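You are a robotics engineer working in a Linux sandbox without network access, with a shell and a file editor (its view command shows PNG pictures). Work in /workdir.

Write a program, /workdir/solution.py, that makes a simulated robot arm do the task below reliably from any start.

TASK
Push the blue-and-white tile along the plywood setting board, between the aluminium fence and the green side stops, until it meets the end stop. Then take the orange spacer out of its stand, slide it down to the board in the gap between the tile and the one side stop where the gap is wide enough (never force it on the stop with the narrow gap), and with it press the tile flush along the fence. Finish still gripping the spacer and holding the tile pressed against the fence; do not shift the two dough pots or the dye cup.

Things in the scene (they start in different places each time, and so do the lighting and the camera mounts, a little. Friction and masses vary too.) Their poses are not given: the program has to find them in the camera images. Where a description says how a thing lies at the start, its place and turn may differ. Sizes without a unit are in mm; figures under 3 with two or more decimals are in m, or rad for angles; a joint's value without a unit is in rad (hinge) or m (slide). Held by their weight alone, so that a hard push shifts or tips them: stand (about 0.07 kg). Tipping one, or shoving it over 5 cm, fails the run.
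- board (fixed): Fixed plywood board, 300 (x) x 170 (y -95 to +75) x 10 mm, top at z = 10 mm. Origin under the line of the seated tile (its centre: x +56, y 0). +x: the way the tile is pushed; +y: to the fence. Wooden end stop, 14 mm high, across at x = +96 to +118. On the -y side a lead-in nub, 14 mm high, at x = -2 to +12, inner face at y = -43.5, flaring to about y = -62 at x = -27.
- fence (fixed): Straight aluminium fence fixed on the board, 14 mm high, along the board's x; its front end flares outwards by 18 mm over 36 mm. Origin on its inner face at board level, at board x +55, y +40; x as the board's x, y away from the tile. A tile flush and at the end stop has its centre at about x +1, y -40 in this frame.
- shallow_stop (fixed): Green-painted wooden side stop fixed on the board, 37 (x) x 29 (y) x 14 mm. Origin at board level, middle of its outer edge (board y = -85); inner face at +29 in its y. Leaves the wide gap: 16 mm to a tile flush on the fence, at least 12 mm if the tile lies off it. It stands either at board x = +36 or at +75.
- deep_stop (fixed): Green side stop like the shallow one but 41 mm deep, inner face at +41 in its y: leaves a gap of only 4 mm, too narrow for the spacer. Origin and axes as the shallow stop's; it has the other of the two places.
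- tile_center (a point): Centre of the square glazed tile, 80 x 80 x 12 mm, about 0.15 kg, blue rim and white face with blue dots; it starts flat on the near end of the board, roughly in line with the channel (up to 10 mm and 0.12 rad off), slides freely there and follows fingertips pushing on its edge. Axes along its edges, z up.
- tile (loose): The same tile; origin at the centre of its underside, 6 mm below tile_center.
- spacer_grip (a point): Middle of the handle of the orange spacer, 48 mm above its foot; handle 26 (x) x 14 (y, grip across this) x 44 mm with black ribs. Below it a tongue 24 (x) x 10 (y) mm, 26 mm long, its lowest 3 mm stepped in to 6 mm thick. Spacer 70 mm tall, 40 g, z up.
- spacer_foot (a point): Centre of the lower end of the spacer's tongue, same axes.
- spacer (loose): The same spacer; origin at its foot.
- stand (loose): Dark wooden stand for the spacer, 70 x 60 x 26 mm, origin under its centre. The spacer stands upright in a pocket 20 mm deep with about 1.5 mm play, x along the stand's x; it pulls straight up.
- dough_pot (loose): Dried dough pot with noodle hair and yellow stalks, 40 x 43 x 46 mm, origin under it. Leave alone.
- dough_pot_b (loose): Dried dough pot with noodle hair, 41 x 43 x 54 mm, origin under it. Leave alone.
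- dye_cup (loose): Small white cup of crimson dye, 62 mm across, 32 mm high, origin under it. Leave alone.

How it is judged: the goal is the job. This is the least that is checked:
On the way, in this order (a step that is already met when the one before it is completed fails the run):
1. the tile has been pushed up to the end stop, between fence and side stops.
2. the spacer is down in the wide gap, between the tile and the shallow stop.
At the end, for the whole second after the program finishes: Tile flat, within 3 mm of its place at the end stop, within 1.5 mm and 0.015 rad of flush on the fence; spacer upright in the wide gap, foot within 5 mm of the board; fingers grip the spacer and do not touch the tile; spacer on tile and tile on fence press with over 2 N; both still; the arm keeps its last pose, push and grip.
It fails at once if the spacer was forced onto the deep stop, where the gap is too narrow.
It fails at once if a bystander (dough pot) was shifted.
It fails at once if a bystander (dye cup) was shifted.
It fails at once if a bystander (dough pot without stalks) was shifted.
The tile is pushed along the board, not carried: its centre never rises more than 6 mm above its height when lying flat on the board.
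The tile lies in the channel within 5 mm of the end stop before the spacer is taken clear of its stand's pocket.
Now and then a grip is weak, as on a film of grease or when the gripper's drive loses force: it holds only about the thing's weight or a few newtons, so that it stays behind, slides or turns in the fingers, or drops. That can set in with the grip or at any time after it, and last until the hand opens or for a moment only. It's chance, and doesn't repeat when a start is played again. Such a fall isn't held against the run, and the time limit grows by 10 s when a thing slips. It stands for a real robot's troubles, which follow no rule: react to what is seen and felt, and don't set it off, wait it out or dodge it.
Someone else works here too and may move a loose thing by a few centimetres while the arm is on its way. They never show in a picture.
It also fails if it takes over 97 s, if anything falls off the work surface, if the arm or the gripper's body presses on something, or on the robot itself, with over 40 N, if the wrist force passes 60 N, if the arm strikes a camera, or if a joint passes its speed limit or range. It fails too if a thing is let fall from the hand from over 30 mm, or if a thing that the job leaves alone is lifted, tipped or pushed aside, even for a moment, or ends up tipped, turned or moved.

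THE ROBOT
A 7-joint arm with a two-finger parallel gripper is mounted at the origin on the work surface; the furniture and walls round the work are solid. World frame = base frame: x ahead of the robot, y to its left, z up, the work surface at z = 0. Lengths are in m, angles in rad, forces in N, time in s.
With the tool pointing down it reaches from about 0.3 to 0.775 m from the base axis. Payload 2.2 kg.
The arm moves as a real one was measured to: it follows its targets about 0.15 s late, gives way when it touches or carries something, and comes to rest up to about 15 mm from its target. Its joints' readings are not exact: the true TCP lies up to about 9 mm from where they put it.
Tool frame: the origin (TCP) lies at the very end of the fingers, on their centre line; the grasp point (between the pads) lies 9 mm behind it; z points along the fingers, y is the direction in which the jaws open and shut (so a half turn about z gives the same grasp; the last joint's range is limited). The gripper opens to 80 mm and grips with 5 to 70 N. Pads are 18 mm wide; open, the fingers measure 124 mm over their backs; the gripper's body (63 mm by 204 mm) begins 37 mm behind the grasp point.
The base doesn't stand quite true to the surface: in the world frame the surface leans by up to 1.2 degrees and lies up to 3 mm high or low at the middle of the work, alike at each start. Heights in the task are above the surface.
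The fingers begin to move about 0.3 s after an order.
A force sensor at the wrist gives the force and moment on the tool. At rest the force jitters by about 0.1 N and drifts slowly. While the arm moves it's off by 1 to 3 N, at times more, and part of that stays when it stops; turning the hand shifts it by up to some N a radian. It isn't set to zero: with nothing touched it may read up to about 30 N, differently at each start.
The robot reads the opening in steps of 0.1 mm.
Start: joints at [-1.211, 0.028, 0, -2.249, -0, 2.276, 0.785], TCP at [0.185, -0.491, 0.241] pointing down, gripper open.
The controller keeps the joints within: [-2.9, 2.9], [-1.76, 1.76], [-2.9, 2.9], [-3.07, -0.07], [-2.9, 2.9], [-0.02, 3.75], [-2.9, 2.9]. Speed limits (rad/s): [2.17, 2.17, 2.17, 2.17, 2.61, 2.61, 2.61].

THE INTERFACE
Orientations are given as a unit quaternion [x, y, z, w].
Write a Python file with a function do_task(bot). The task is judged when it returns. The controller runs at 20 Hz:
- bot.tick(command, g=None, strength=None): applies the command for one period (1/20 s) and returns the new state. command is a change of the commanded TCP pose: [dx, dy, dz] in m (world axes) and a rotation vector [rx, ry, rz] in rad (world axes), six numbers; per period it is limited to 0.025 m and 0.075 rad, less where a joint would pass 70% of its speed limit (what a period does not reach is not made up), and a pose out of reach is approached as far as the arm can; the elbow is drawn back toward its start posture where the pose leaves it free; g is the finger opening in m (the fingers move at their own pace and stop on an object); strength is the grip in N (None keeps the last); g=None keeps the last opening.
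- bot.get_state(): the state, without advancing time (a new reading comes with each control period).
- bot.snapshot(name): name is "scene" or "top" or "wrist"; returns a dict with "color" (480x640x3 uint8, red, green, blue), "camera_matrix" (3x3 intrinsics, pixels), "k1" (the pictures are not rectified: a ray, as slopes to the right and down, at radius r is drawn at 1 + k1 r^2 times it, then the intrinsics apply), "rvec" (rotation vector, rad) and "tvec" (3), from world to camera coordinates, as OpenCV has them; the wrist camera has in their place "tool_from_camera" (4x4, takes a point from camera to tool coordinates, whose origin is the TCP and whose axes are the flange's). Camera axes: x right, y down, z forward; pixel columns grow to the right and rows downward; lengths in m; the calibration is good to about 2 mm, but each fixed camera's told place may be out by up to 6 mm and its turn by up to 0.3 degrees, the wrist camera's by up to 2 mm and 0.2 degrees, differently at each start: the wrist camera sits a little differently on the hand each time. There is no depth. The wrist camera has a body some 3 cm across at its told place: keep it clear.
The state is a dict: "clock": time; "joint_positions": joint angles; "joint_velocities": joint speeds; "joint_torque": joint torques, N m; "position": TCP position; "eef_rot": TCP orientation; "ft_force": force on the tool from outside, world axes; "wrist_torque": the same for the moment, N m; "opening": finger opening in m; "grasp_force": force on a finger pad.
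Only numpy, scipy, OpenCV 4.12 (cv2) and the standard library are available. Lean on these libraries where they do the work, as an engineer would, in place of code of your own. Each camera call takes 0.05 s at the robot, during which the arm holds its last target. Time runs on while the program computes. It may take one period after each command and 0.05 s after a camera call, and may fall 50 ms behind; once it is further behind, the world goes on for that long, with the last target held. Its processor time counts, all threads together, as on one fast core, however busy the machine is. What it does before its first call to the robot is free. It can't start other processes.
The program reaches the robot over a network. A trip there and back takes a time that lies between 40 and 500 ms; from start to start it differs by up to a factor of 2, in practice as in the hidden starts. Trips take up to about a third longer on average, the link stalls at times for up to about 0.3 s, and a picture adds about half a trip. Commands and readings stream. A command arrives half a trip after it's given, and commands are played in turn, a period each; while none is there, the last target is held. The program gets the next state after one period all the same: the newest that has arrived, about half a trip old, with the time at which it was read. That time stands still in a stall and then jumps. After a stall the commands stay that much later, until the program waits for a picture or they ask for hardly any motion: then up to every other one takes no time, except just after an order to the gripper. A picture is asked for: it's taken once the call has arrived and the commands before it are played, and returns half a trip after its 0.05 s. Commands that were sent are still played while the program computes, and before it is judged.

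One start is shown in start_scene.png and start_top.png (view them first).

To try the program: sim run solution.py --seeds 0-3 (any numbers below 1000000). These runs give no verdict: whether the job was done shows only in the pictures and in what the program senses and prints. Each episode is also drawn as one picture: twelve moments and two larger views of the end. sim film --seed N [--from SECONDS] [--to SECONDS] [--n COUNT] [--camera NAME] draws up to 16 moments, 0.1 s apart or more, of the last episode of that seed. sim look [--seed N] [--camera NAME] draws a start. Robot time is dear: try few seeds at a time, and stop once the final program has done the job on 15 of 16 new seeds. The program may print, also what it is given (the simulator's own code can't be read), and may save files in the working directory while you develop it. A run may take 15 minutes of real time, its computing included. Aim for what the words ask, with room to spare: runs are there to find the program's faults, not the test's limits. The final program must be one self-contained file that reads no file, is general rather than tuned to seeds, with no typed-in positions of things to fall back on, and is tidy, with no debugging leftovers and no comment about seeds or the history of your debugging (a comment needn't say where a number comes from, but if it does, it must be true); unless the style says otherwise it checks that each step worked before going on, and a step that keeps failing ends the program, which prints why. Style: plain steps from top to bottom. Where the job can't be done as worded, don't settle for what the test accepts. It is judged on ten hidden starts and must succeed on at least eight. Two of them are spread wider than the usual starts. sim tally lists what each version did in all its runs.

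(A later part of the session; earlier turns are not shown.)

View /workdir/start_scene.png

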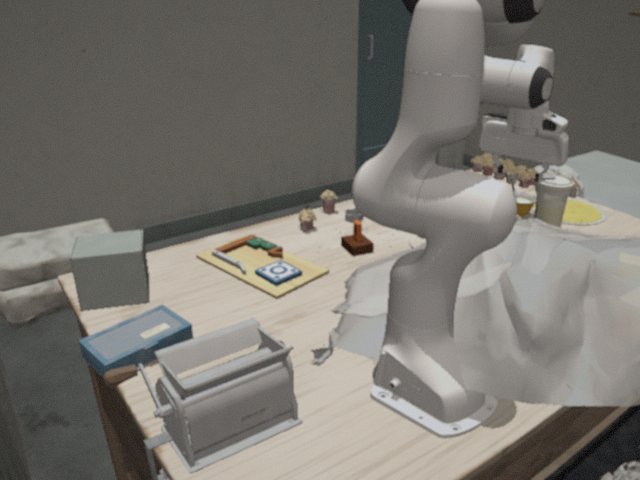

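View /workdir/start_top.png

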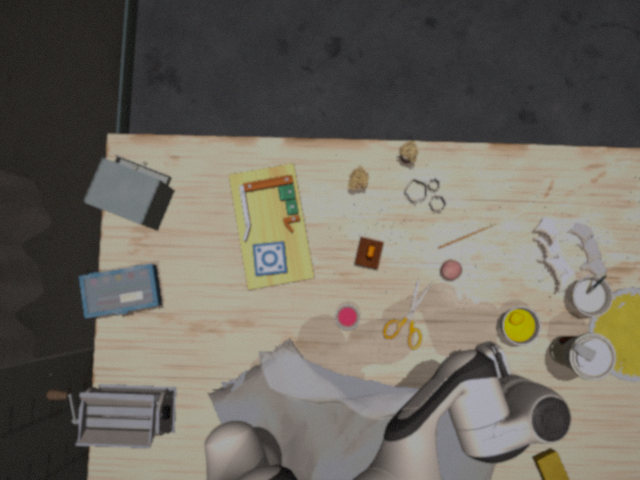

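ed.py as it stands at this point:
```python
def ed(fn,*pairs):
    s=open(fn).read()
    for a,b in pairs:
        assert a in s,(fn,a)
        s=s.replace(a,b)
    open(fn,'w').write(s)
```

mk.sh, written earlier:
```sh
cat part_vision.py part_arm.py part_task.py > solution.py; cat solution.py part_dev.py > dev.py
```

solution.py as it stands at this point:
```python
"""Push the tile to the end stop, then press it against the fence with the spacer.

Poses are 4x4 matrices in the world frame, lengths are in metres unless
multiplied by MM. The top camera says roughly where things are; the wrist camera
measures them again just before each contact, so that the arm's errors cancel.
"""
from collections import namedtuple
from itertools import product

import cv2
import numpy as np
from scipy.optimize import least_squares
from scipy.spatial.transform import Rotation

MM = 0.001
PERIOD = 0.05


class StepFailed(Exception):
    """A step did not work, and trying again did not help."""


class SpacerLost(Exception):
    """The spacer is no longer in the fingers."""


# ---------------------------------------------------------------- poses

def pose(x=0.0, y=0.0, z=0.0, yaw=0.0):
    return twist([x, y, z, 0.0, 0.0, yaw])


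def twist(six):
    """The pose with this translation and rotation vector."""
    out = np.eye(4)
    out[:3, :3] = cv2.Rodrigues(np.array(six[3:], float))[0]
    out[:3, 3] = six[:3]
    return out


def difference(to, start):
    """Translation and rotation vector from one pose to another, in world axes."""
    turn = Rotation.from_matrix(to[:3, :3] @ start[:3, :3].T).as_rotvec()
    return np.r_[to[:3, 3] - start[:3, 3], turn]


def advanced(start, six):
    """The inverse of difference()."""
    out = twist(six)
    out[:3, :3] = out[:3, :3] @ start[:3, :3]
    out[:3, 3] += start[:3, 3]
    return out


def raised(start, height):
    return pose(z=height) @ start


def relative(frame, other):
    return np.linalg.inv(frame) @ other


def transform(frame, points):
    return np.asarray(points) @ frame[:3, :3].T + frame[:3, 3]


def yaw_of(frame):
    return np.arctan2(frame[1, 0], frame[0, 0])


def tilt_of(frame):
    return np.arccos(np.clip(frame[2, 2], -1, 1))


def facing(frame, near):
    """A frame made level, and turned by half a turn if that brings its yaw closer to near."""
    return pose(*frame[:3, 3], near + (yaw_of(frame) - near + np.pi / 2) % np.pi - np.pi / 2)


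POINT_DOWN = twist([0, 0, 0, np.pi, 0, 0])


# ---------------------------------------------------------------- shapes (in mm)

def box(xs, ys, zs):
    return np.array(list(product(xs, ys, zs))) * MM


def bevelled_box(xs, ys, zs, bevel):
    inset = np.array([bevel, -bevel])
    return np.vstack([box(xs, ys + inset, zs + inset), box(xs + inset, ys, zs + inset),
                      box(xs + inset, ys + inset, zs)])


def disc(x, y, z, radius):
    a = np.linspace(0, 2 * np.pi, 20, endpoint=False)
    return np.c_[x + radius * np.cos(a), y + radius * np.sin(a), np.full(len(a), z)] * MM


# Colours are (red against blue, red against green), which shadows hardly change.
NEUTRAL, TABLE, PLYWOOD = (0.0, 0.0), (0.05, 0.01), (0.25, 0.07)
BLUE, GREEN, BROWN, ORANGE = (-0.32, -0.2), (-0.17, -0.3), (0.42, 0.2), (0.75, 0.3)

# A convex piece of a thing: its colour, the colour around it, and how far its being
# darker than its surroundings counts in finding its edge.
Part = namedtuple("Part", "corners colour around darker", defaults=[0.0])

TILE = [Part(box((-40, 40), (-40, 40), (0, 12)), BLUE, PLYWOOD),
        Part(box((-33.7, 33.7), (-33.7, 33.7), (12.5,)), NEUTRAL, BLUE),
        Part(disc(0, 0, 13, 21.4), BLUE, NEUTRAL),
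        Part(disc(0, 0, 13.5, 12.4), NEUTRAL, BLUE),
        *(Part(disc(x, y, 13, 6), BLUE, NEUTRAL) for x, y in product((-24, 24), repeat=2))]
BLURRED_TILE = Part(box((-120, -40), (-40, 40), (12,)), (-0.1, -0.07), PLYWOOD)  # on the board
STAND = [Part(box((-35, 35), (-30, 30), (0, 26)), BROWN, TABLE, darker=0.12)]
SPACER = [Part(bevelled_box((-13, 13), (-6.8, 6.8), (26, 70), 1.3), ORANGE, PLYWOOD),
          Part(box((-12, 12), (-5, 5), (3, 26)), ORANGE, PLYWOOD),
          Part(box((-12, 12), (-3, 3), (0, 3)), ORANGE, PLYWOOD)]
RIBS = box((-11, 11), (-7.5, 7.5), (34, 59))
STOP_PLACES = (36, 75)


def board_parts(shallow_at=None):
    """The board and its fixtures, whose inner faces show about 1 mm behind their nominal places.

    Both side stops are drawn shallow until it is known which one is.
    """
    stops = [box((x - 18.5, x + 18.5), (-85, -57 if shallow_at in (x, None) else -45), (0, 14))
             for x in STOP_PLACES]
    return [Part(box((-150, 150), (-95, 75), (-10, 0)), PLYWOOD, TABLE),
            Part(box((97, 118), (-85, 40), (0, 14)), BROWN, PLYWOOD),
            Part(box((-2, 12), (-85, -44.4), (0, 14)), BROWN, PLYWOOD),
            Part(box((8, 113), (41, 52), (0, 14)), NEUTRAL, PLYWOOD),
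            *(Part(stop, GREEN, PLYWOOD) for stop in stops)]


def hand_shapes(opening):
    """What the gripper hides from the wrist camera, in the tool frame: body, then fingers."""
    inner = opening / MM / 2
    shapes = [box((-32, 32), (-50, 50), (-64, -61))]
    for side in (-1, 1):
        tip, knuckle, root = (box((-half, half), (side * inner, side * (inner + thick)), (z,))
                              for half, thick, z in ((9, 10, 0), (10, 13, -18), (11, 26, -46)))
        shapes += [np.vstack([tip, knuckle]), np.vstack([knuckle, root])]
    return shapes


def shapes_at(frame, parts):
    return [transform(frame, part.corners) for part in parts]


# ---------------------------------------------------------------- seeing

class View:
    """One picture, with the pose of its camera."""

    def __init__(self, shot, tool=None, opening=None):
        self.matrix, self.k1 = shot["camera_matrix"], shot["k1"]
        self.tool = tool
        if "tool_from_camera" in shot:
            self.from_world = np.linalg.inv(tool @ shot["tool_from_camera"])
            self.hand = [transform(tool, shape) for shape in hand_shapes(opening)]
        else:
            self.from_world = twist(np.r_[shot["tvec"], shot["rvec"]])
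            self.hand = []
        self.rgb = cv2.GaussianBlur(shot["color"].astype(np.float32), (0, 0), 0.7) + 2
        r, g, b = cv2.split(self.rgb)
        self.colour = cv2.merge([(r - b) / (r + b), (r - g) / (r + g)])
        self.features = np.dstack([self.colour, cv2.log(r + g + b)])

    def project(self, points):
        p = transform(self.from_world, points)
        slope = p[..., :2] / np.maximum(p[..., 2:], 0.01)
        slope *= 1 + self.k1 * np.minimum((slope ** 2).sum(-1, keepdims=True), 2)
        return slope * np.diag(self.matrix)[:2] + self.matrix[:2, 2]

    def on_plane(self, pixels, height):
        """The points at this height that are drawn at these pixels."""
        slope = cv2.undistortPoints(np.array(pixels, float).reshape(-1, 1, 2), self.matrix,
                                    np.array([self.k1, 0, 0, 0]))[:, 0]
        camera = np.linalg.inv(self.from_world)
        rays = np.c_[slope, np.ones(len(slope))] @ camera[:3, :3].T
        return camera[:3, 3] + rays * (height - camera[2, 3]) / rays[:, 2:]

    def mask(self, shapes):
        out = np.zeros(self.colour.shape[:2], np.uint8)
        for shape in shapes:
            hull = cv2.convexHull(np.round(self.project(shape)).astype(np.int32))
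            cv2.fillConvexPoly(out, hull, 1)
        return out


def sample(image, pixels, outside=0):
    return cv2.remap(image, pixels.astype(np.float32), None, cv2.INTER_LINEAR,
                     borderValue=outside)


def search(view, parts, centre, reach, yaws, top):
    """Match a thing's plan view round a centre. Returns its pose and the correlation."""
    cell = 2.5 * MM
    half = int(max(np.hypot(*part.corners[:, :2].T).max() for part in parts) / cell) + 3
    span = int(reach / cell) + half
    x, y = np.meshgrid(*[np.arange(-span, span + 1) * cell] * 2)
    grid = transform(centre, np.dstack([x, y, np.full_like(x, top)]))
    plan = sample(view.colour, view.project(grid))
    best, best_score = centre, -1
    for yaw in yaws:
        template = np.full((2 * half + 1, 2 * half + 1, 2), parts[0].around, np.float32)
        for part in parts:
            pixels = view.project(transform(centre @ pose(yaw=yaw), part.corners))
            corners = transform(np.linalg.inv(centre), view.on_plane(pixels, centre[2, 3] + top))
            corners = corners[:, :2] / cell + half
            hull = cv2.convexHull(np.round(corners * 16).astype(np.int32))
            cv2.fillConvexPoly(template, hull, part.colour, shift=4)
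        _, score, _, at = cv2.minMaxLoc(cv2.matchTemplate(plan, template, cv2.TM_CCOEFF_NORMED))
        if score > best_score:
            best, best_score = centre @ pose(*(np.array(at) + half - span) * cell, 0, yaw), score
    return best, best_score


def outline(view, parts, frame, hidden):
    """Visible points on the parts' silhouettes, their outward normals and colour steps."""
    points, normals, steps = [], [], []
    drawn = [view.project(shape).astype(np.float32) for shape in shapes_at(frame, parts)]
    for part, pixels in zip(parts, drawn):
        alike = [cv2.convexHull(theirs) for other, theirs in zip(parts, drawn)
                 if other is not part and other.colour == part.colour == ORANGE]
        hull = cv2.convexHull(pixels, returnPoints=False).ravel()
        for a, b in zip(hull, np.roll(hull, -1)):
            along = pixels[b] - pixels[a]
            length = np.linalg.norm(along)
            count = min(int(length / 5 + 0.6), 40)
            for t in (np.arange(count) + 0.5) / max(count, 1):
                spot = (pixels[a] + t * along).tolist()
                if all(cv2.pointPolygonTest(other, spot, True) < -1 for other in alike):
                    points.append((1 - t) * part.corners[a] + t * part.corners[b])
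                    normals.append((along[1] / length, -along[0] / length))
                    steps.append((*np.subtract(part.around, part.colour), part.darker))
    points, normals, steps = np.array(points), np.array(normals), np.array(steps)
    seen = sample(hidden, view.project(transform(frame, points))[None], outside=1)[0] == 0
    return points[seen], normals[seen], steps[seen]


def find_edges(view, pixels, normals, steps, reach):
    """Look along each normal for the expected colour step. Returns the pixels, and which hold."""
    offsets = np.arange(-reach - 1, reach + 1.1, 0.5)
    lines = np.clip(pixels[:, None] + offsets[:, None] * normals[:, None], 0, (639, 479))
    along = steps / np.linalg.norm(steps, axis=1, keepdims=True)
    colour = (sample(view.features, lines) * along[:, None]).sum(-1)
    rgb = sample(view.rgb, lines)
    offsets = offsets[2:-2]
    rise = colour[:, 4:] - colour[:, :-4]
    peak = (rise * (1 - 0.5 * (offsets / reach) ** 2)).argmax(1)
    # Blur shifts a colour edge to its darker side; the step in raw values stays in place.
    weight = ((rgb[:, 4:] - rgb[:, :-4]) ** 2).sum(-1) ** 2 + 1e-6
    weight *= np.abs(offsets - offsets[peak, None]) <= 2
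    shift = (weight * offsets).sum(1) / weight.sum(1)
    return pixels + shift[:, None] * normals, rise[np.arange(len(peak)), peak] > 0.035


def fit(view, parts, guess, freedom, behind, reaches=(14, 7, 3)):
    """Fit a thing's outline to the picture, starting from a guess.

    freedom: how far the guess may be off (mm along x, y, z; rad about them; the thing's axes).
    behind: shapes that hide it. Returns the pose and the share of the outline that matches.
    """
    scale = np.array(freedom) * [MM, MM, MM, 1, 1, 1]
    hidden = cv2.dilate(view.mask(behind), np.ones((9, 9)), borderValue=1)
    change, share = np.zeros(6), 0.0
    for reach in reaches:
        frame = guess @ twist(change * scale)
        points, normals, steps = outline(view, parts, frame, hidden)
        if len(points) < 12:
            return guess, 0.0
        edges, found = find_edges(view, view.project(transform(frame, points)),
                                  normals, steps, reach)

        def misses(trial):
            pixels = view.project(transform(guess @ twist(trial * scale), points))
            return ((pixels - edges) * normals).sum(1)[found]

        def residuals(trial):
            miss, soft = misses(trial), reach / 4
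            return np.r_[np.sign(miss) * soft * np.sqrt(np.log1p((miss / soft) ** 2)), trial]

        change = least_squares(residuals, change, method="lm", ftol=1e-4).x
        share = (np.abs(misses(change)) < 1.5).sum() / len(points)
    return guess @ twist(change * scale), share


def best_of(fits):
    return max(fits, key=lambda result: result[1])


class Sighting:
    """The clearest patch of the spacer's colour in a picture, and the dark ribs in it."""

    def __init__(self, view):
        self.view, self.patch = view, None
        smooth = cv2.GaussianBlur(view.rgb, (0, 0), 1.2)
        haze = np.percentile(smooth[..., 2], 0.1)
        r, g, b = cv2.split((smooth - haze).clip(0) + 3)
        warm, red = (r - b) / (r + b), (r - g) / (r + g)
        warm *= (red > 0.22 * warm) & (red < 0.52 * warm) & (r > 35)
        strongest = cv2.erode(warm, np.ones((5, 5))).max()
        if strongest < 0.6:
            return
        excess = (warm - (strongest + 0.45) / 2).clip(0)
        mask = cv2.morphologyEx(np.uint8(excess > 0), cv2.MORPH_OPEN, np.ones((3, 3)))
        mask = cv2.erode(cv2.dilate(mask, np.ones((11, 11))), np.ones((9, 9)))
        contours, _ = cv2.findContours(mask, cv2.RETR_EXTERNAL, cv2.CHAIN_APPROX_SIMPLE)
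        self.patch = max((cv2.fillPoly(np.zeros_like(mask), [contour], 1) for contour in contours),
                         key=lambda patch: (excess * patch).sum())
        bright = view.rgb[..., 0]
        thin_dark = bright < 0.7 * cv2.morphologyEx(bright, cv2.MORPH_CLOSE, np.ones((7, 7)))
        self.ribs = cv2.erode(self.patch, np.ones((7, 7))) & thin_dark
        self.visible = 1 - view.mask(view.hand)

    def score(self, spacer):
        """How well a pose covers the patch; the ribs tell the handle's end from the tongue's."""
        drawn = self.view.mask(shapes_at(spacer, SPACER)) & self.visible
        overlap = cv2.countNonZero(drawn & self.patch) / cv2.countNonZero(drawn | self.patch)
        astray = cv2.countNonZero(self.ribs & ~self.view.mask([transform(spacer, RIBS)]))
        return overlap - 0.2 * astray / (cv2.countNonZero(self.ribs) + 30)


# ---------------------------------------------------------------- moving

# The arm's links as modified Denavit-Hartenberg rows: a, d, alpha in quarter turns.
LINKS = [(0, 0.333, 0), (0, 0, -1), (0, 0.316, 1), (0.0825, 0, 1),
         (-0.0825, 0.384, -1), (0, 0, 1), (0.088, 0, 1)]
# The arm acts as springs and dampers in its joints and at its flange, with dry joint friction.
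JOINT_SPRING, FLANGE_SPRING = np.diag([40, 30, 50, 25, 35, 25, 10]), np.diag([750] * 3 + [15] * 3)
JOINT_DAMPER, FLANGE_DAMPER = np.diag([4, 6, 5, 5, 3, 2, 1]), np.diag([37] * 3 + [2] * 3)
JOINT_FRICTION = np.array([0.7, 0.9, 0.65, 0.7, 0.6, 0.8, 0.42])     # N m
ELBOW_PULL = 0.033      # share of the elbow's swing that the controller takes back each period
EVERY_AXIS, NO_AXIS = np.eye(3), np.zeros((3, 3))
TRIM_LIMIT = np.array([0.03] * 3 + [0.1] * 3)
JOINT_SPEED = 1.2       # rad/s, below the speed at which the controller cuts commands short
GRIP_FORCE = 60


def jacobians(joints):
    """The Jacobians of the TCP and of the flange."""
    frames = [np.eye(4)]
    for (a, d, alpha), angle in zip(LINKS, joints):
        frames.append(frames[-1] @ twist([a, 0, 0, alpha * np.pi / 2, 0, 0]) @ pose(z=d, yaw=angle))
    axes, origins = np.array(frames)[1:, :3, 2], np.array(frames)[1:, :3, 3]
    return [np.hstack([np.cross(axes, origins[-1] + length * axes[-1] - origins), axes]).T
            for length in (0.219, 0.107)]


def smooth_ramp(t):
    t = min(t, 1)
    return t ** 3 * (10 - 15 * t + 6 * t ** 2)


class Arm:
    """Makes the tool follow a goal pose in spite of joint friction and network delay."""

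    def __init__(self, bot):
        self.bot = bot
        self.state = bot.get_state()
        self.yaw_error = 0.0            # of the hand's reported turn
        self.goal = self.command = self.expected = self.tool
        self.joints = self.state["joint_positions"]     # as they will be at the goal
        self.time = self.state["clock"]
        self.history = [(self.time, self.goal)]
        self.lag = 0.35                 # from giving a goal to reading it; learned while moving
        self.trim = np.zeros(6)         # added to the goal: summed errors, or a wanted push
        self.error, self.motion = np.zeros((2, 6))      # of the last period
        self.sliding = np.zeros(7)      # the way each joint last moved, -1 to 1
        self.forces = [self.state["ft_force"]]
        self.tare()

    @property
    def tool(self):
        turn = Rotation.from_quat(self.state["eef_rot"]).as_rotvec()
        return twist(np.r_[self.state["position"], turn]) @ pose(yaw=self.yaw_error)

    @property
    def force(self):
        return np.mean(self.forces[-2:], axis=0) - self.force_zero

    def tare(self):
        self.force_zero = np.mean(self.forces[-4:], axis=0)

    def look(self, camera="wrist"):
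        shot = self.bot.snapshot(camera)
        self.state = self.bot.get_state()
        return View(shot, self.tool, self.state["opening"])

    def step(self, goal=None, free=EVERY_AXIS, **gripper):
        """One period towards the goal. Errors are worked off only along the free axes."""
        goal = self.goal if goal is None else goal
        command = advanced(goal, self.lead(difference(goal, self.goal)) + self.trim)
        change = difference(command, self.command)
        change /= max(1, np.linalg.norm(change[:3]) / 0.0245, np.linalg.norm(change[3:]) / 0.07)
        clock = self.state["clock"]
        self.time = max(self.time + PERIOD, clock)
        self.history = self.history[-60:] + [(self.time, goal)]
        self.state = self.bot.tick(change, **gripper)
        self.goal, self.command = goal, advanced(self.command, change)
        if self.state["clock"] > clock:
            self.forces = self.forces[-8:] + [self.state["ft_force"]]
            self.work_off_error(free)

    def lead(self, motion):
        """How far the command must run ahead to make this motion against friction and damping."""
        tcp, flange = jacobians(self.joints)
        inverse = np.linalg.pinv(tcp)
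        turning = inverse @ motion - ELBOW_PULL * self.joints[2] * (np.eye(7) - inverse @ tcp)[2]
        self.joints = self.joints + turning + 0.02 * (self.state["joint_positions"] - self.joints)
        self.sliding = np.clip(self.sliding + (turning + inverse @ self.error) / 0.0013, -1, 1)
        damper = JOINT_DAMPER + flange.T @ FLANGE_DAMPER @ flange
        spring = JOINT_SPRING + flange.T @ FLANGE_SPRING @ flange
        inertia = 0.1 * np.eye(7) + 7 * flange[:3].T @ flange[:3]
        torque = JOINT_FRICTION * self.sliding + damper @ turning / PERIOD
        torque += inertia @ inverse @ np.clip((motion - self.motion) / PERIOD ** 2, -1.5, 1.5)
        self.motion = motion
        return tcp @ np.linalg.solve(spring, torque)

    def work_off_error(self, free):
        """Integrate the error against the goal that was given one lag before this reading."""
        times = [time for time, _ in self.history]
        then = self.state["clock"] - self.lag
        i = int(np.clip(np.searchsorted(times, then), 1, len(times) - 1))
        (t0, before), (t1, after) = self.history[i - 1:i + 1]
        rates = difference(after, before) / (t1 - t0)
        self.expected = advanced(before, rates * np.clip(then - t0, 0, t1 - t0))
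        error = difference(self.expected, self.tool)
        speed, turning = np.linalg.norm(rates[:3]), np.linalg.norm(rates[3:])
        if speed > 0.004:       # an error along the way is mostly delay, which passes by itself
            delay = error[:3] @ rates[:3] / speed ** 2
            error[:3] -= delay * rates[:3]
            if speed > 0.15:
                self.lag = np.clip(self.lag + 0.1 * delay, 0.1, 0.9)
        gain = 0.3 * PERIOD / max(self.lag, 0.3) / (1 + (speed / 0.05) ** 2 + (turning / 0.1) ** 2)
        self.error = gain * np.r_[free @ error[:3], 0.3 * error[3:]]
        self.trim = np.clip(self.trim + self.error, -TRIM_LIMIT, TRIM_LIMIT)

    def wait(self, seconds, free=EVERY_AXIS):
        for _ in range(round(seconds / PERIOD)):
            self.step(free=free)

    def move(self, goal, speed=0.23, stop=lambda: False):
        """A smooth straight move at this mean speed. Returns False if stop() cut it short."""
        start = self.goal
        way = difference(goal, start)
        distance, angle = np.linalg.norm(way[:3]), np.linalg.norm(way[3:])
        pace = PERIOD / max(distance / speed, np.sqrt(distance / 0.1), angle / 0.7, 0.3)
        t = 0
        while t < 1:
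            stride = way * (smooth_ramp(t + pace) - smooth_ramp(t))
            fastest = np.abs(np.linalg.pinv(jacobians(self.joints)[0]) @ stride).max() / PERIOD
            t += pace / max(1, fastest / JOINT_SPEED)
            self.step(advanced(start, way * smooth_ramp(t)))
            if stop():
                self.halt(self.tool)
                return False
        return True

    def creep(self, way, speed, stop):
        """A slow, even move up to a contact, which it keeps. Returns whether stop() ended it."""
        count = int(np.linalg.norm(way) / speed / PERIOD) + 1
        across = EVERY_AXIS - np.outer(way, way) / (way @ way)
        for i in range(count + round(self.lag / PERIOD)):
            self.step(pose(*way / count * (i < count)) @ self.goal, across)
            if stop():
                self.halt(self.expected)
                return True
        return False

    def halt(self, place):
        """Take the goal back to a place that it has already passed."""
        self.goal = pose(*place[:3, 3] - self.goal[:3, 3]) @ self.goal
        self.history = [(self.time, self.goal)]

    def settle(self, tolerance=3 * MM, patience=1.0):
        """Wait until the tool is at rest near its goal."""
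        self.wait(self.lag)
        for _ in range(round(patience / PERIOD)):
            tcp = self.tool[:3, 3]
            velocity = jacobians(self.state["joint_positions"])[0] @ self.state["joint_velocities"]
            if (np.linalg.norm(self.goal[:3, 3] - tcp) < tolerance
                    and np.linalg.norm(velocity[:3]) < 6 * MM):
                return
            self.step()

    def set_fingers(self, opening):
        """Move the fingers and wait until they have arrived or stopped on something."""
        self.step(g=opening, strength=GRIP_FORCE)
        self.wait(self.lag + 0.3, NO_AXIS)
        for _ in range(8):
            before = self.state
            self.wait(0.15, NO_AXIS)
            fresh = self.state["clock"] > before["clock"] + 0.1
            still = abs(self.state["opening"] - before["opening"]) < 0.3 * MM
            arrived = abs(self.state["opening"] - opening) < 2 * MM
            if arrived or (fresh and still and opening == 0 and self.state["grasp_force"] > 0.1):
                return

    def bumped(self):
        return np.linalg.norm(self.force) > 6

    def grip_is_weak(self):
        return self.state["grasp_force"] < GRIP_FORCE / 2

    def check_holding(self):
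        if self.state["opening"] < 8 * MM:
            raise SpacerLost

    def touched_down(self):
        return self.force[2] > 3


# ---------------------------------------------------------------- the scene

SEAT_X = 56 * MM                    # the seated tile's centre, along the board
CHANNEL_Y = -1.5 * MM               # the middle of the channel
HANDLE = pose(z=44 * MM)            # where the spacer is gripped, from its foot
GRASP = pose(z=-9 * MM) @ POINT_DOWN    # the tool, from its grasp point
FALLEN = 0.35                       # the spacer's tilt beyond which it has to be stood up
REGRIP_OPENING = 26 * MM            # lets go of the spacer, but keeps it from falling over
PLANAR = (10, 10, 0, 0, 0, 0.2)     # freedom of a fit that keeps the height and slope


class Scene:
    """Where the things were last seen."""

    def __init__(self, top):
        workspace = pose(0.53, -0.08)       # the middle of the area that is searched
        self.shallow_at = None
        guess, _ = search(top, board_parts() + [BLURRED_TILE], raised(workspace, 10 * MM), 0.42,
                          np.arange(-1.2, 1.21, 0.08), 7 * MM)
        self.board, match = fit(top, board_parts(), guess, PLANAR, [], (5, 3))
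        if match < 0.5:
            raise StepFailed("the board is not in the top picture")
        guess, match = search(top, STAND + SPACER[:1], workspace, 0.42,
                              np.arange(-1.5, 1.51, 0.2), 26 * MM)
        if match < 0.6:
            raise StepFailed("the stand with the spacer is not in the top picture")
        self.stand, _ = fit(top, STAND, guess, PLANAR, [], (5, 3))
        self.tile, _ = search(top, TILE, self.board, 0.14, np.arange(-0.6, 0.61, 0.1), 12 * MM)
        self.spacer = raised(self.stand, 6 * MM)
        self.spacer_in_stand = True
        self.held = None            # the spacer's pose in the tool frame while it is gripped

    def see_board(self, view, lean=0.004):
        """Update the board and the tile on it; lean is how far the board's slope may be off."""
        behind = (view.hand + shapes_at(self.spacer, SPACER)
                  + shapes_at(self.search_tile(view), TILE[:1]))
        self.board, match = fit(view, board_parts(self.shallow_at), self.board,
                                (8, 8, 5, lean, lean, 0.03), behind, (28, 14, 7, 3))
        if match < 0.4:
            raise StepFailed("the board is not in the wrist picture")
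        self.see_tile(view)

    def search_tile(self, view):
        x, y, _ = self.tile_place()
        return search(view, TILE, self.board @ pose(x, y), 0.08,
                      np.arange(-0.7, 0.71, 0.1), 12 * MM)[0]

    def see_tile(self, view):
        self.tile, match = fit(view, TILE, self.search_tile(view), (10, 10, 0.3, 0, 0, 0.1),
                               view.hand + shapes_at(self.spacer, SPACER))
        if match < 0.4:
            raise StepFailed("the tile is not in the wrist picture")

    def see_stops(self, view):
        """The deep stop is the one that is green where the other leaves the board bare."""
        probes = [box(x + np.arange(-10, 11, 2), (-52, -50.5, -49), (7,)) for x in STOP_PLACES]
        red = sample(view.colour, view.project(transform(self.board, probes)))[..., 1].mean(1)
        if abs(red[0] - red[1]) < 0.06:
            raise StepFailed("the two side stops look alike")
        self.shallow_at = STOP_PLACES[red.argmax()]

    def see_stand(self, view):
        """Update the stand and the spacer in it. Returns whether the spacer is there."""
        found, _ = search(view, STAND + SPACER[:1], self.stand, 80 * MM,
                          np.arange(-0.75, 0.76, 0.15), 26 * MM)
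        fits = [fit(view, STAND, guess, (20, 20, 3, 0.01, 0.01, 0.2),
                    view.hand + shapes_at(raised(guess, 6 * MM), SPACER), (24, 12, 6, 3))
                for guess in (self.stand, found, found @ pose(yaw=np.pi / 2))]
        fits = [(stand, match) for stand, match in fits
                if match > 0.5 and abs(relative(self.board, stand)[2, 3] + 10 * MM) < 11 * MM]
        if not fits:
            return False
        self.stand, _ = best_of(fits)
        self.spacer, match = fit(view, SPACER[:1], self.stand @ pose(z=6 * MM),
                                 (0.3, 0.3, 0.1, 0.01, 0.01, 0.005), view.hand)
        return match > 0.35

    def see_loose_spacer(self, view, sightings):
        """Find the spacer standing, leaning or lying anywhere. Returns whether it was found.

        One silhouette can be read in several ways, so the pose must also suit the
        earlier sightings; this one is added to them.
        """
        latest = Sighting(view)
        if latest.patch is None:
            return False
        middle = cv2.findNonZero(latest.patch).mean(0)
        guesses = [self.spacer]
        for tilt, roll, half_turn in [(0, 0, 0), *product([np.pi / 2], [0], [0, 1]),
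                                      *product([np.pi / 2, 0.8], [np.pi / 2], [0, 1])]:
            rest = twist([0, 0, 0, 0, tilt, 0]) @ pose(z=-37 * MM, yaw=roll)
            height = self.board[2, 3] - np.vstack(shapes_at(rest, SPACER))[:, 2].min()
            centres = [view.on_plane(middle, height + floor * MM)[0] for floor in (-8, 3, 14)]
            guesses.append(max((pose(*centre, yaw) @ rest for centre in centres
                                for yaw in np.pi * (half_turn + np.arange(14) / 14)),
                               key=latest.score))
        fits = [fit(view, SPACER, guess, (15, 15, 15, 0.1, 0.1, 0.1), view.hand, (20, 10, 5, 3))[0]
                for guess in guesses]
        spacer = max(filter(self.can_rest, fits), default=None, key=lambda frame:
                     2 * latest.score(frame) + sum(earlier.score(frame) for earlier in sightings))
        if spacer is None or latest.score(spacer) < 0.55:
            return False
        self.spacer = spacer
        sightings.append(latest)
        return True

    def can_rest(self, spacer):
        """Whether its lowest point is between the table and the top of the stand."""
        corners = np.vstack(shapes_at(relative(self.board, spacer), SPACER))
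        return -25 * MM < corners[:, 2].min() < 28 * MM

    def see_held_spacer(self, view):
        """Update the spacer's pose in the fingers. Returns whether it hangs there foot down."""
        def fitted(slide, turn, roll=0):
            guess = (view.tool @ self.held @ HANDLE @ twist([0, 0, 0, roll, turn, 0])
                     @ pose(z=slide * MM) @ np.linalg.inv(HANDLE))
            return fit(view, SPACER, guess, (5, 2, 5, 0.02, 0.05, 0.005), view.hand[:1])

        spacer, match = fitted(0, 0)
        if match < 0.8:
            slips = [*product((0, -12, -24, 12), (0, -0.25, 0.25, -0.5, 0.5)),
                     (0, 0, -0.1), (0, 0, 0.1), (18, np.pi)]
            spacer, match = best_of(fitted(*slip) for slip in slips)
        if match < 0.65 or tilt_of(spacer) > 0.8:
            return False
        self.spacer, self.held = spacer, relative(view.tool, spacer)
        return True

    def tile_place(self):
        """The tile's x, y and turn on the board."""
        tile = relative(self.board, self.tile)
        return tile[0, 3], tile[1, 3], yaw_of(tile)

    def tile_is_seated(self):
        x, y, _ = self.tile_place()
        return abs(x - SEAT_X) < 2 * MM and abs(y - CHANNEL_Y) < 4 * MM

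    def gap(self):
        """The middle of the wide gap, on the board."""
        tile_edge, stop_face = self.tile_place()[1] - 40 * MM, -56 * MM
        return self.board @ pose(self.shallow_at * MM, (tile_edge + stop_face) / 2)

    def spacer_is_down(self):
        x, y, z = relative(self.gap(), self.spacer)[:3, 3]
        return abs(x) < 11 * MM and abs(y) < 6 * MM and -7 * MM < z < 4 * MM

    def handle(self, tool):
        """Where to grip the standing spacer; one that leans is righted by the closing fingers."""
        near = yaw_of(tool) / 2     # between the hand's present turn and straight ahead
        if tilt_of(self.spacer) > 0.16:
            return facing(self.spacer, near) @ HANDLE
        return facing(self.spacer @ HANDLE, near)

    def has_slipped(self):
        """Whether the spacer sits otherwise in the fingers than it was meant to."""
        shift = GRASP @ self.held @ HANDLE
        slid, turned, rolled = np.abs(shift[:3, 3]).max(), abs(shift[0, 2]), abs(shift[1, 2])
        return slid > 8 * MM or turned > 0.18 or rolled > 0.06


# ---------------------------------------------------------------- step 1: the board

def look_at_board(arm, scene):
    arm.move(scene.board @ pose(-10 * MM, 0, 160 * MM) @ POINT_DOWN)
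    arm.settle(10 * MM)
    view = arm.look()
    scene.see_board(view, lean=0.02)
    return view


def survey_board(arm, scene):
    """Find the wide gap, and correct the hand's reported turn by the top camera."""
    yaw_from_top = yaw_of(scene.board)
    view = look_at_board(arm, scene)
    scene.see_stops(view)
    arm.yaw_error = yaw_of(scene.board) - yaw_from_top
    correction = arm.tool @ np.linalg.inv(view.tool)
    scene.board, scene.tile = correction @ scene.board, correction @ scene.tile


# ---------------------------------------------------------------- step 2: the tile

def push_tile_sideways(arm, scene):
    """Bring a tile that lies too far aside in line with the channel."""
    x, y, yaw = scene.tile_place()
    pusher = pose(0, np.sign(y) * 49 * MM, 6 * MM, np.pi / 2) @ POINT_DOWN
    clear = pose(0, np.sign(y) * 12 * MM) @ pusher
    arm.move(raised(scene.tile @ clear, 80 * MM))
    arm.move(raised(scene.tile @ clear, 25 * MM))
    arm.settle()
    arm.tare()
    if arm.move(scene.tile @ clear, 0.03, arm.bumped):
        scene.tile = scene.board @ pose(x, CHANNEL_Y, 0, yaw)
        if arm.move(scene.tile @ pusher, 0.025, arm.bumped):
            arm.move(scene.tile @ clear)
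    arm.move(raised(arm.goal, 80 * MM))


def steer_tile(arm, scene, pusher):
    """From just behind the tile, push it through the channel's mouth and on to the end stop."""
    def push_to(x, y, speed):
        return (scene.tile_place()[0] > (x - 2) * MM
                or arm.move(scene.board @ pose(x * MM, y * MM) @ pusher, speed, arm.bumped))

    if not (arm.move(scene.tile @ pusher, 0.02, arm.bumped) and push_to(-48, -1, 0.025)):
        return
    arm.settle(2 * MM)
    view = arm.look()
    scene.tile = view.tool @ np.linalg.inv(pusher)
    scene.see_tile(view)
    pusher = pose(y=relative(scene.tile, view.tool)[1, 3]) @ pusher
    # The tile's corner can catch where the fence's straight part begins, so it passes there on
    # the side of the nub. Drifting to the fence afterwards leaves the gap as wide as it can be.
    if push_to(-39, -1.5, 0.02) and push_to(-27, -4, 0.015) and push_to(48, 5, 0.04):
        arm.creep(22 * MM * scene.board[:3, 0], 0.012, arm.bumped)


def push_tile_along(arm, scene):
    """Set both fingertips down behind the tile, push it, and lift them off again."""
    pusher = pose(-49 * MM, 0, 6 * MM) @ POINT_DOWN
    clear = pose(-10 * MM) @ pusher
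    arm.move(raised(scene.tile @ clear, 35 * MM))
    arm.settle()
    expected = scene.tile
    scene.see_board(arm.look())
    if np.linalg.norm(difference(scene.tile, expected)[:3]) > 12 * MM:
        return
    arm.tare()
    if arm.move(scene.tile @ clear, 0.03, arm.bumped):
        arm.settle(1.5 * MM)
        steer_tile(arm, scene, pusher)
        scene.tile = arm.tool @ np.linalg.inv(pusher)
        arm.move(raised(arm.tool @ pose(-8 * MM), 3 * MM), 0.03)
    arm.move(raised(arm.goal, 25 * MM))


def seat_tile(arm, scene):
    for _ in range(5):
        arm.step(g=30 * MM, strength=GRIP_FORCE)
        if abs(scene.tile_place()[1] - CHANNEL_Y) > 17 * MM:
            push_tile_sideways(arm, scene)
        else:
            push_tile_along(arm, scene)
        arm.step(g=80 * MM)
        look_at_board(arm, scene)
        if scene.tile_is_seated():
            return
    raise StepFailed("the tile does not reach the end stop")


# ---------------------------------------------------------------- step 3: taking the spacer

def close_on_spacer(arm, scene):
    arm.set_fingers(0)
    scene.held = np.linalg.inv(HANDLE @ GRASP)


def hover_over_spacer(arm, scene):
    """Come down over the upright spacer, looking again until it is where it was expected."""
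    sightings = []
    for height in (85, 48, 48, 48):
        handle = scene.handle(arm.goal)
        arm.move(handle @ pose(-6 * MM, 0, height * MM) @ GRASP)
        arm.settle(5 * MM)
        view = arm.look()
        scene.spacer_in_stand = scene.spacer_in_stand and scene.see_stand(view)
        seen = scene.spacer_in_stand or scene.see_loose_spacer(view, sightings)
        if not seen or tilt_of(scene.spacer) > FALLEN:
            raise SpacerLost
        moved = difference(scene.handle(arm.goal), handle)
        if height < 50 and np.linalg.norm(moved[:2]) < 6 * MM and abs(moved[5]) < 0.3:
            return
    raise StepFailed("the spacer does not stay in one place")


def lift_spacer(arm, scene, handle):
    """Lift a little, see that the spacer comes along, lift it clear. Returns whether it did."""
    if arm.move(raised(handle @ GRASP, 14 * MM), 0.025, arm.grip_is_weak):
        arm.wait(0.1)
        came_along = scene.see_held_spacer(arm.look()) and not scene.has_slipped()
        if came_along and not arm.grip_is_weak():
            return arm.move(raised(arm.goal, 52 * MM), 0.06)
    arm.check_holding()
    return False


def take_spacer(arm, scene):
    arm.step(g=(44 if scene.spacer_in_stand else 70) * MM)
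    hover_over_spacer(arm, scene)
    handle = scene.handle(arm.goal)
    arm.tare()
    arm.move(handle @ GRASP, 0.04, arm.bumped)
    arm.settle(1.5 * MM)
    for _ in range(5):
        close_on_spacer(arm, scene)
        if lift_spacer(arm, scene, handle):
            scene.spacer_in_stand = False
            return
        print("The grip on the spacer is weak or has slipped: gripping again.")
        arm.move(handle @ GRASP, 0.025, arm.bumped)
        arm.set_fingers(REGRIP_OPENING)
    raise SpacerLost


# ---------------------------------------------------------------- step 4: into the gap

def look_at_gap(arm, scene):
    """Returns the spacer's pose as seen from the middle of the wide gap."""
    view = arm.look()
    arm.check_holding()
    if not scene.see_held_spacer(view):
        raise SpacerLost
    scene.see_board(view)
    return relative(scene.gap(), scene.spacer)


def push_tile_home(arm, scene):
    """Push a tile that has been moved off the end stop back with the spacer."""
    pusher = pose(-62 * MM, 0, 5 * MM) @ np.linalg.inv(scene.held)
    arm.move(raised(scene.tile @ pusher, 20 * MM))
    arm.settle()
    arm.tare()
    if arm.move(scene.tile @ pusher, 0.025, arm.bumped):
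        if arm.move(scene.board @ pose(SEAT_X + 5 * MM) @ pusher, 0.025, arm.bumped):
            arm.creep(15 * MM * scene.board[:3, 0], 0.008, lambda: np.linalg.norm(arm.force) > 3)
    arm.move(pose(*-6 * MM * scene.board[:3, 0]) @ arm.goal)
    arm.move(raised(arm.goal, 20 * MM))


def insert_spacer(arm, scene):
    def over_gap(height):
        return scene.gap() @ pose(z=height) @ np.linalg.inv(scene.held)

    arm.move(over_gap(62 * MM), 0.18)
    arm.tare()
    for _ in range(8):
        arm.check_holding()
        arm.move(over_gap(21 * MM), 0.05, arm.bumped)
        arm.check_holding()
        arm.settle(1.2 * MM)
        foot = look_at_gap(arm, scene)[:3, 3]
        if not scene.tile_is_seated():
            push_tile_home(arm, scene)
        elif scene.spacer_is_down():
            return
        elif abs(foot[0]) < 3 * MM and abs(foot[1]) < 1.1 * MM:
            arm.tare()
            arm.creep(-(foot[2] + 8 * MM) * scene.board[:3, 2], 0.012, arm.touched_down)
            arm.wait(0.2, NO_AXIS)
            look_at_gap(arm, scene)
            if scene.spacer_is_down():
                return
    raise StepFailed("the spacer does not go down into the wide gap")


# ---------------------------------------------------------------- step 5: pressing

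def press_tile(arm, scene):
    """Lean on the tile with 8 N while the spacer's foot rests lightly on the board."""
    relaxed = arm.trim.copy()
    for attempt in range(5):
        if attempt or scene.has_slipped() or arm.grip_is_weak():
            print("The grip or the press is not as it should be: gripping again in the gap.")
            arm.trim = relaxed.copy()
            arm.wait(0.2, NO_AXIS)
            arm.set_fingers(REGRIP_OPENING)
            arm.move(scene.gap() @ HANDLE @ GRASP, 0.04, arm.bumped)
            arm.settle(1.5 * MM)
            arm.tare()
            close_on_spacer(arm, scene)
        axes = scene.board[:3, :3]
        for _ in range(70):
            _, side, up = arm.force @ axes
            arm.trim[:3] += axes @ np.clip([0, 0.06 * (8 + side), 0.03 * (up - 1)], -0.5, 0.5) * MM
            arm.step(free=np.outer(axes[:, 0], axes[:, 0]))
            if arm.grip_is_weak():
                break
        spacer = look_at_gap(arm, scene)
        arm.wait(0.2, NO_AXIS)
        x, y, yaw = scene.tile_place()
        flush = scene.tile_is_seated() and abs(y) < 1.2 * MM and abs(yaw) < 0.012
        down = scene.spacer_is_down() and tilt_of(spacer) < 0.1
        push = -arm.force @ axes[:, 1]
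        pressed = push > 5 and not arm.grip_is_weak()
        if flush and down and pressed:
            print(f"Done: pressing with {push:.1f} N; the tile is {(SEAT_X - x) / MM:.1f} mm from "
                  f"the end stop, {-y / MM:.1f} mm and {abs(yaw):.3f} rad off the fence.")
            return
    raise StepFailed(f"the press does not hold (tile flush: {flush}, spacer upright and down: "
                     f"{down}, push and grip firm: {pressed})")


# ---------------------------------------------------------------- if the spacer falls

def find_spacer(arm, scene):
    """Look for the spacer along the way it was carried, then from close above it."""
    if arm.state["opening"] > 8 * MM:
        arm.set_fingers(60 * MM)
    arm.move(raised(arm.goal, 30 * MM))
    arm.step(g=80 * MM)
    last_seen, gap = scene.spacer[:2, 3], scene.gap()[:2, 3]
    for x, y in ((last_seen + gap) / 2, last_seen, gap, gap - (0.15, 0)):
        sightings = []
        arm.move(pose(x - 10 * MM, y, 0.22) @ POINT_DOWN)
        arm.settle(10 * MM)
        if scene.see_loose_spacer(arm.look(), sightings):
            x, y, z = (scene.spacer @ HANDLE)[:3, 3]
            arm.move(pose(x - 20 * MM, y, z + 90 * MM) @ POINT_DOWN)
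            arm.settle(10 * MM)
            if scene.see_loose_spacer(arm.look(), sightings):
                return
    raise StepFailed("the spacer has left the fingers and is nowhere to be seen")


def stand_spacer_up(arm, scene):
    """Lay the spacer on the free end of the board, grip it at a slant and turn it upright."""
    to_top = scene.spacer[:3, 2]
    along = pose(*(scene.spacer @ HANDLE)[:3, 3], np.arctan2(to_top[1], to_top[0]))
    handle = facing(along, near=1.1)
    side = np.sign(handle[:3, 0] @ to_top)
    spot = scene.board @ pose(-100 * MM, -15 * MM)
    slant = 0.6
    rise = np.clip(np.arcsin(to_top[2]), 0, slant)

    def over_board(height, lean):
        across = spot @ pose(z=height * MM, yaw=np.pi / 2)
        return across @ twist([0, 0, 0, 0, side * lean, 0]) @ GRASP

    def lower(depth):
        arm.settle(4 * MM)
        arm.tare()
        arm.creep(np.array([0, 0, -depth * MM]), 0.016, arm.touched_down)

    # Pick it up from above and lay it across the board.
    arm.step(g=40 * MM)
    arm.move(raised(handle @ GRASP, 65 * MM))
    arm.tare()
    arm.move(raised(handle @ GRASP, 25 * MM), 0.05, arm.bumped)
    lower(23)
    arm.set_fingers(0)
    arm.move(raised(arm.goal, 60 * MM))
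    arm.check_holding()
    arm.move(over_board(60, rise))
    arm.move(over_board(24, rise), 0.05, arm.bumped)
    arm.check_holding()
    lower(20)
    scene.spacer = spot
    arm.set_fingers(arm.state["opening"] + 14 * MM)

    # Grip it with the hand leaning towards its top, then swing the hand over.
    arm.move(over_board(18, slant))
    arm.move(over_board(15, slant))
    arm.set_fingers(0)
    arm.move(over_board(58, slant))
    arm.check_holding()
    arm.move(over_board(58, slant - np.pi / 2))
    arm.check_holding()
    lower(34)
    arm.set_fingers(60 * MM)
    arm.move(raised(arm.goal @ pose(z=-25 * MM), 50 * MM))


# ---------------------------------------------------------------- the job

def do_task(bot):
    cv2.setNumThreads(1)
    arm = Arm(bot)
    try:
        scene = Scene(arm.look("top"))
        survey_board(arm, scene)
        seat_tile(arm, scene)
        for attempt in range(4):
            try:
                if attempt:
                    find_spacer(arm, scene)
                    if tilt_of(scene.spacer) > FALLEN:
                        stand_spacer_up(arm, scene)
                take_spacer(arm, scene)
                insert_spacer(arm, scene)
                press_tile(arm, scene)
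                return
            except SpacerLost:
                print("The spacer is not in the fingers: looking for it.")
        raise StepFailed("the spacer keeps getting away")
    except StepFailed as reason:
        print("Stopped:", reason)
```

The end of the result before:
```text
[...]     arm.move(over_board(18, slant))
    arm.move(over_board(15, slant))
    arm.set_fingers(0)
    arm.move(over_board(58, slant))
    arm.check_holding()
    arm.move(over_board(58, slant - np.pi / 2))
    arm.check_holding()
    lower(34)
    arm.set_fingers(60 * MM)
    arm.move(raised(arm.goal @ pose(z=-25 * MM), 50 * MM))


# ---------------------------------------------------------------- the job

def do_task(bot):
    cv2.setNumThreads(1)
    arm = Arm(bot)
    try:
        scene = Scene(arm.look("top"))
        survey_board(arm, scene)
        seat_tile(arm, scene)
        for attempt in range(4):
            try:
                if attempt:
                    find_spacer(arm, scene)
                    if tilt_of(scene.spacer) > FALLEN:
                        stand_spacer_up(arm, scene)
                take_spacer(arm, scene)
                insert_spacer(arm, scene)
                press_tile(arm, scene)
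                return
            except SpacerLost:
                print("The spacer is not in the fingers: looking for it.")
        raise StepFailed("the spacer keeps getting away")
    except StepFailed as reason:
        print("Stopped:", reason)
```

```bash
cd /workdir && cat > t_first.py <<'E'
import glob,pickle,os,time,numpy as np,cv2
from solution import *
cv2.setNumThreads(1)
rng=np.random.default_rng(0)
fs=sorted(glob.glob('d/r*.pkl'),key=os.path.getmtime)[::-1]
seen=set();n=0
for f in fs:
    try: L=pickle.load(open(f,'rb'))
    except Exception as e: continue
    if len(L['pics'])<2 or 'tool_from_camera' not in L['pics'][1][0]: continue
    key=tuple(np.round(L['pics'][0][0]['tvec'],5))
    if key in seen: continue
    seen.add(key)
    V=[View(*p[:3]) for p in L['pics'][:2]]
    s=Scene(V[0]); b0,t0=s.board.copy(),s.tile.copy()
    out=[];ref=None
    for k in range(7):
        d=pose(*(rng.uniform(-.02,.02,2) if k else (0,0)),rng.uniform(-.008,.008)*(k>0))
        s.board=d@b0@pose(yaw=rng.uniform(-.03,.03)*(k>0)); s.tile=d@t0
        t=time.process_time()
        g,sc=search(V[1],board_parts()+[BLURRED_TILE],s.board,.045,(-.08,-.04,0,.04,.08),7*MM)
        dt=time.process_time()-t
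        s.board=g
        try: s.see_board(V[1],.02)
        except StepFailed as e: out.append('FAIL');continue
        if ref is None: ref=s.board.copy(); off=difference(ref,b0)
        out.append('%.2f/%.0f/%.1f'%(sc,np.linalg.norm(difference(g,ref)[:2])*1e3,np.linalg.norm(difference(s.board,ref)[:3])*1e3))
    print(f,(off[:3]*1e3).round(0),off[3:].round(3),'%.3f'%dt,*out)
    n+=1
    if n>40: break
E
python3 t_first.py
```

```text
d/r1925294.pkl [20.  2.  4.] [-0.011 -0.004  0.023] 0.019 0.68/2/0.0 0.64/4/0.0 0.68/1/0.0 0.65/3/0.0 0.66/3/0.0 0.66/2/0.0 0.68/2/0.0
d/r1924979.pkl [14.  8.  3.] [-0.013  0.     0.021] 0.019 0.74/8/0.0 0.73/6/0.0 0.73/6/0.0 0.71/3/0.0 0.73/7/0.0 0.72/9/0.0 0.72/3/0.0
d/r1924869.pkl [7. 2. 3.] [-0.016 -0.     0.02 ] 0.018 0.74/5/0.0 0.76/3/0.0 0.74/4/0.0 0.74/4/0.0 0.75/3/0.0 0.75/3/0.0 0.75/5/0.0
d/r1859656.pkl [ 6. -1.  3.] [-0.019 -0.     0.019] 0.018 0.77/2/0.0 0.77/2/0.0 0.78/4/0.0 0.76/3/0.0 0.76/4/0.0 0.77/4/0.0 0.77/3/0.0
d/r1859107.pkl [14. -4.  4.] [-0.007  0.001  0.023] 0.020 0.73/2/0.0 0.73/2/0.0 0.71/2/0.0 0.68/1/0.0 0.75/1/0.0 0.75/2/0.0 0.74/3/0.0
d/r1845132.pkl [12. -1.  5.] [-0.014  0.002  0.02 ] 0.018 0.71/2/0.0 0.72/2/0.0 0.66/1/0.0 0.67/1/0.0 0.70/4/0.0 0.70/5/0.0 0.72/3/0.0
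d/r1844806.pkl [17. -6.  3.] [-0.007 -0.003  0.025] 0.019 0.73/3/0.0 0.73/6/0.0 0.70/1/0.0 0.70/2/0.0 0.72/5/0.0 0.72/2/0.0 0.69/2/0.0
d/r1841522.pkl [5. 1. 6.] [-0.017  0.004  0.028] 0.019 0.74/1/0.0 0.74/1/0.0 0.72/0/0.0 0.73/3/0.0 0.72/2/0.0 0.74/1/0.0 0.73/1/0.0
d/r1841381.pkl [11.  4.  3.] [-0.011  0.005  0.019] 0.020 0.76/9/0.0 0.73/7/0.0 0.75/5/0.0 0.75/7/0.0 0.76/6/0.0 0.75/6/0.0 0.76/8/0.0
d/r1841338.pkl [10. -1.  3.] [-0.016 -0.002  0.023] 0.020 0.73/7/0.0 0.73/5/0.0 0.73/3/0.0 0.74/7/0.0 0.72/6/0.0 0.73/7/0.0 0.74/6/0.0
d/r1840978.pkl [ 5. -8.  3.] [-0.012 -0.003  0.024] 0.021 0.73/2/0.0 0.73/4/0.0 0.73/5/0.0 0.71/3/0.0 0.75/4/0.0 0.73/5/0.0 0.75/6/0.0
d/r1780488.pkl [ 8. -4.  2.] [-0.007  0.     0.023] 0.019 0.69/1/0.0 0.71/3/0.0 0.70/2/0.0 0.68/1/0.0 0.72/5/0.0 0.70/3/0.0 0.72/4/0.0
d/r1779522.pkl [ 9. -4.  4.] [-0.009 -0.001  0.025] 0.018 0.73/3/0.0 0.71/2/0.0 0.72/1/0.0 0.71/2/0.0 0.73/3/0.0 0.74/1/0.0 0.70/2/0.0
d/r1779124.pkl [16. -3.  4.] [-0.017  0.003  0.022] 0.019 0.68/2/0.0 0.67/1/0.0 0.66/3/0.0 0.66/2/0.0 0.66/5/0.0 0.67/2/0.0 0.68/2/0.0
d/r1779061.pkl [ 3. -5.  4.] [-0.013 -0.002  0.028] 0.019 0.79/1/0.0 0.74/0/0.0 0.78/2/0.0 0.77/4/0.0 0.76/4/0.0 0.76/2/0.0 0.76/2/0.0
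d/r1716197.pkl [6. 0. 4.] [-0.018  0.009  0.022] 0.018 0.76/1/0.0 0.76/1/0.0 0.77/1/0.0 0.72/1/0.0 0.74/1/0.0 0.73/1/0.0 0.74/3/0.0
d/r1698184.pkl [5. 1. 5.] [-0.016  0.014  0.018] 0.018 0.79/2/0.0 0.78/1/0.0 0.79/1/0.0 0.75/2/0.0 0.79/2/0.0 0.78/2/0.0 0.78/3/0.0
d/r1693702.pkl [15. -5.  3.] [-0.015 -0.     0.029] 0.019 0.64/1/0.0 0.64/3/0.0 0.63/1/0.0 0.64/0/0.0 0.67/2/0.0 0.67/3/0.0 0.67/2/0.0
d/r1613405.pkl [12. -1.  2.] [-0.012 -0.001  0.021] 0.018 0.74/2/0.0 0.74/2/0.0 0.71/2/0.0 0.74/2/0.0 0.75/2/0.0 0.74/1/0.0 0.76/1/0.0
d/r1613396.pkl [ 7. -3.  4.] [-0.015  0.001  0.022] 0.019 0.79/3/0.0 0.79/1/0.0 0.75/2/0.0 0.77/2/0.0 0.78/2/0.0 0.78/3/0.0 0.79/1/0.0
d/r1612113.pkl [ 6. -1.  5.] [-0.015  0.008  0.018] 0.019 0.76/3/0.0 0.75/3/0.0 0.78/4/0.0 0.78/3/0.0 0.76/3/0.0 0.79/4/0.0 0.77/4/0.0
d/r1581745.pkl [13. -6.  3.] [-0.011 -0.001  0.023] 0.019 0.64/4/0.0 0.64/6/0.0 0.63/5/0.0 0.63/4/0.0 0.64/7/0.0 0.64/3/0.0 0.65/6/0.0
```

```bash
cd /workdir && python3 - <<'E'
from ed import ed
ed('part_task.py',
('''def look_at_board(arm, scene):
    arm.move(scene.board @ pose(-10 * MM, 0, 160 * MM) @ POINT_DOWN)
    arm.settle(10 * MM)
    view = arm.look()
    scene.see_board(view, lean=0.02)
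    return view
''','''def look_at_board(arm, scene):
    arm.move(scene.board @ pose(-10 * MM, 0, 160 * MM) @ POINT_DOWN)
    arm.settle(10 * MM)
    return arm.look()
'''),
('''    view = look_at_board(arm, scene)
    scene.see_stops(view)
''','''    view = look_at_board(arm, scene)
    scene.board, _ = search(view, board_parts() + [BLURRED_TILE], scene.board, 45 * MM,
                            np.arange(-0.08, 0.081, 0.04), 7 * MM)
    scene.see_board(view, lean=0.02)
    scene.see_stops(view)
'''),
('''        look_at_board(arm, scene)
        if scene.tile_is_seated():''','''        scene.see_board(look_at_board(arm, scene), lean=0.02)
        if scene.tile_is_seated():'''),
('-7 * MM < z < 4 * MM','-9 * MM < z < 4 * MM'),
('slid > 8 * MM','slid > 9 * MM'),
('raised(handle @ GRASP, 14 * MM), 0.025','raised(handle @ GRASP, 15 * MM), 0.025'),
)
E
sh mk.sh; sim run solution.py --seeds 110; sim run solution.py --seeds 200-207
```

```text
seed 110: ran (42.68 s, 1.75 s of it while the program computed)
  peaks (forces smoothed over 0.04 s; joint_speed as a share of its limit): {'wrist_N': 9.86, 'joint_speed': 0.32}
  printed:
    Done: pressing with 7.6 N; the tile is 0.4 mm from the end stop, 0.5 mm and 0.001 rad off the fence.
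seed 110 drawn, picture: /workdir/pics/film_48_110.png
1 run
seed 200: ran (57.36 s, 2.05 s of it while the program computed)
  peaks (forces smoothed over 0.04 s; joint_speed as a share of its limit): {'wrist_N': 11.39, 'joint_speed': 0.32}
  printed:
    The grip or the press is not as it should be: gripping again in the gap.
    The grip or the press is not as it should be: gripping again in the gap.
    Done: pressing with 7.6 N; the tile is 0.4 mm from the end stop, 0.4 mm and 0.000 rad off the fence.
seed 201: ran (43.63 s, 1.77 s of it while the program computed)
  peaks (forces smoothed over 0.04 s; joint_speed as a share of its limit): {'wrist_N': 10.94, 'joint_speed': 0.29}
  printed:
    Done: pressing with 7.9 N; the tile is 0.7 mm from the end stop, 0.1 mm and 0.001 rad off the fence.
seed 202: ran (45.38 s, 1.72 s of it while the program computed)
  peaks (forces smoothed over 0.04 s; joint_speed as a share of its limit): {'wrist_N': 10.31, 'joint_speed': 0.28}
  printed:
    Done: pressing with 8.0 N; the tile is 0.4 mm from the end stop, 0.5 mm and 0.002 rad off the fence.
seed 203: ran (44.64 s, 1.73 s of it while the program computed)
  peaks (forces smoothed over 0.04 s; joint_speed as a share of its limit): {'wrist_N': 11.04, 'joint_speed': 0.33}
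  printed:
    Done: pressing with 7.9 N; the tile is 0.7 mm from the end stop, 0.1 mm and 0.001 rad off the fence.
seed 204: ran (43.33 s, 1.81 s of it while the program computed)
  peaks (forces smoothed over 0.04 s; joint_speed as a share of its limit): {'wrist_N': 9.66, 'joint_speed': 0.34}
  printed:
    Done: pressing with 7.9 N; the tile is 0.4 mm from the end stop, 0.2 mm and 0.000 rad off the fence.
seed 205: ran (46.39 s, 1.72 s of it while the program computed)
  peaks (forces smoothed over 0.04 s; joint_speed as a share of its limit): {'wrist_N': 11.61, 'joint_speed': 0.45}
  printed:
    Done: pressing with 8.0 N; the tile is 0.5 mm from the end stop, 0.2 mm and 0.001 rad off the fence.
seed 206: ran (41.78 s, 1.77 s of it while the program computed)
  peaks (forces smoothed over 0.04 s; joint_speed as a share of its limit): {'wrist_N': 8.82, 'joint_speed': 0.36}
  printed:
    Done: pressing with 7.6 N; the tile is 0.5 mm from the end stop, 0.2 mm and 0.001 rad off the fence.
seed 207: ran (44.68 s, 1.78 s of it while the program computed)
  peaks (forces smoothed over 0.04 s; joint_speed as a share of its limit): {'wrist_N': 10.21, 'joint_speed': 0.33}
  printed:
    Done: pressing with 8.1 N; the tile is 0.6 mm from the end stop, 0.1 mm and 0.001 rad off the fence.
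seed 200 drawn, picture: /workdir/pics/film_56_200.png
seed 201 drawn, picture: /workdir/pics/film_56_201.png
seed 202 drawn, picture: /workdir/pics/film_56_202.png
seed 203 drawn, picture: /workdir/pics/film_56_203.png
seed 204 drawn, picture: /workdir/pics/film_56_204.png
seed 205 drawn, picture: /workdir/pics/film_56_205.png
seed 206 drawn, picture: /workdir/pics/film_56_206.png
seed 207 drawn, picture: /workdir/pics/film_56_207.png
8 run
```

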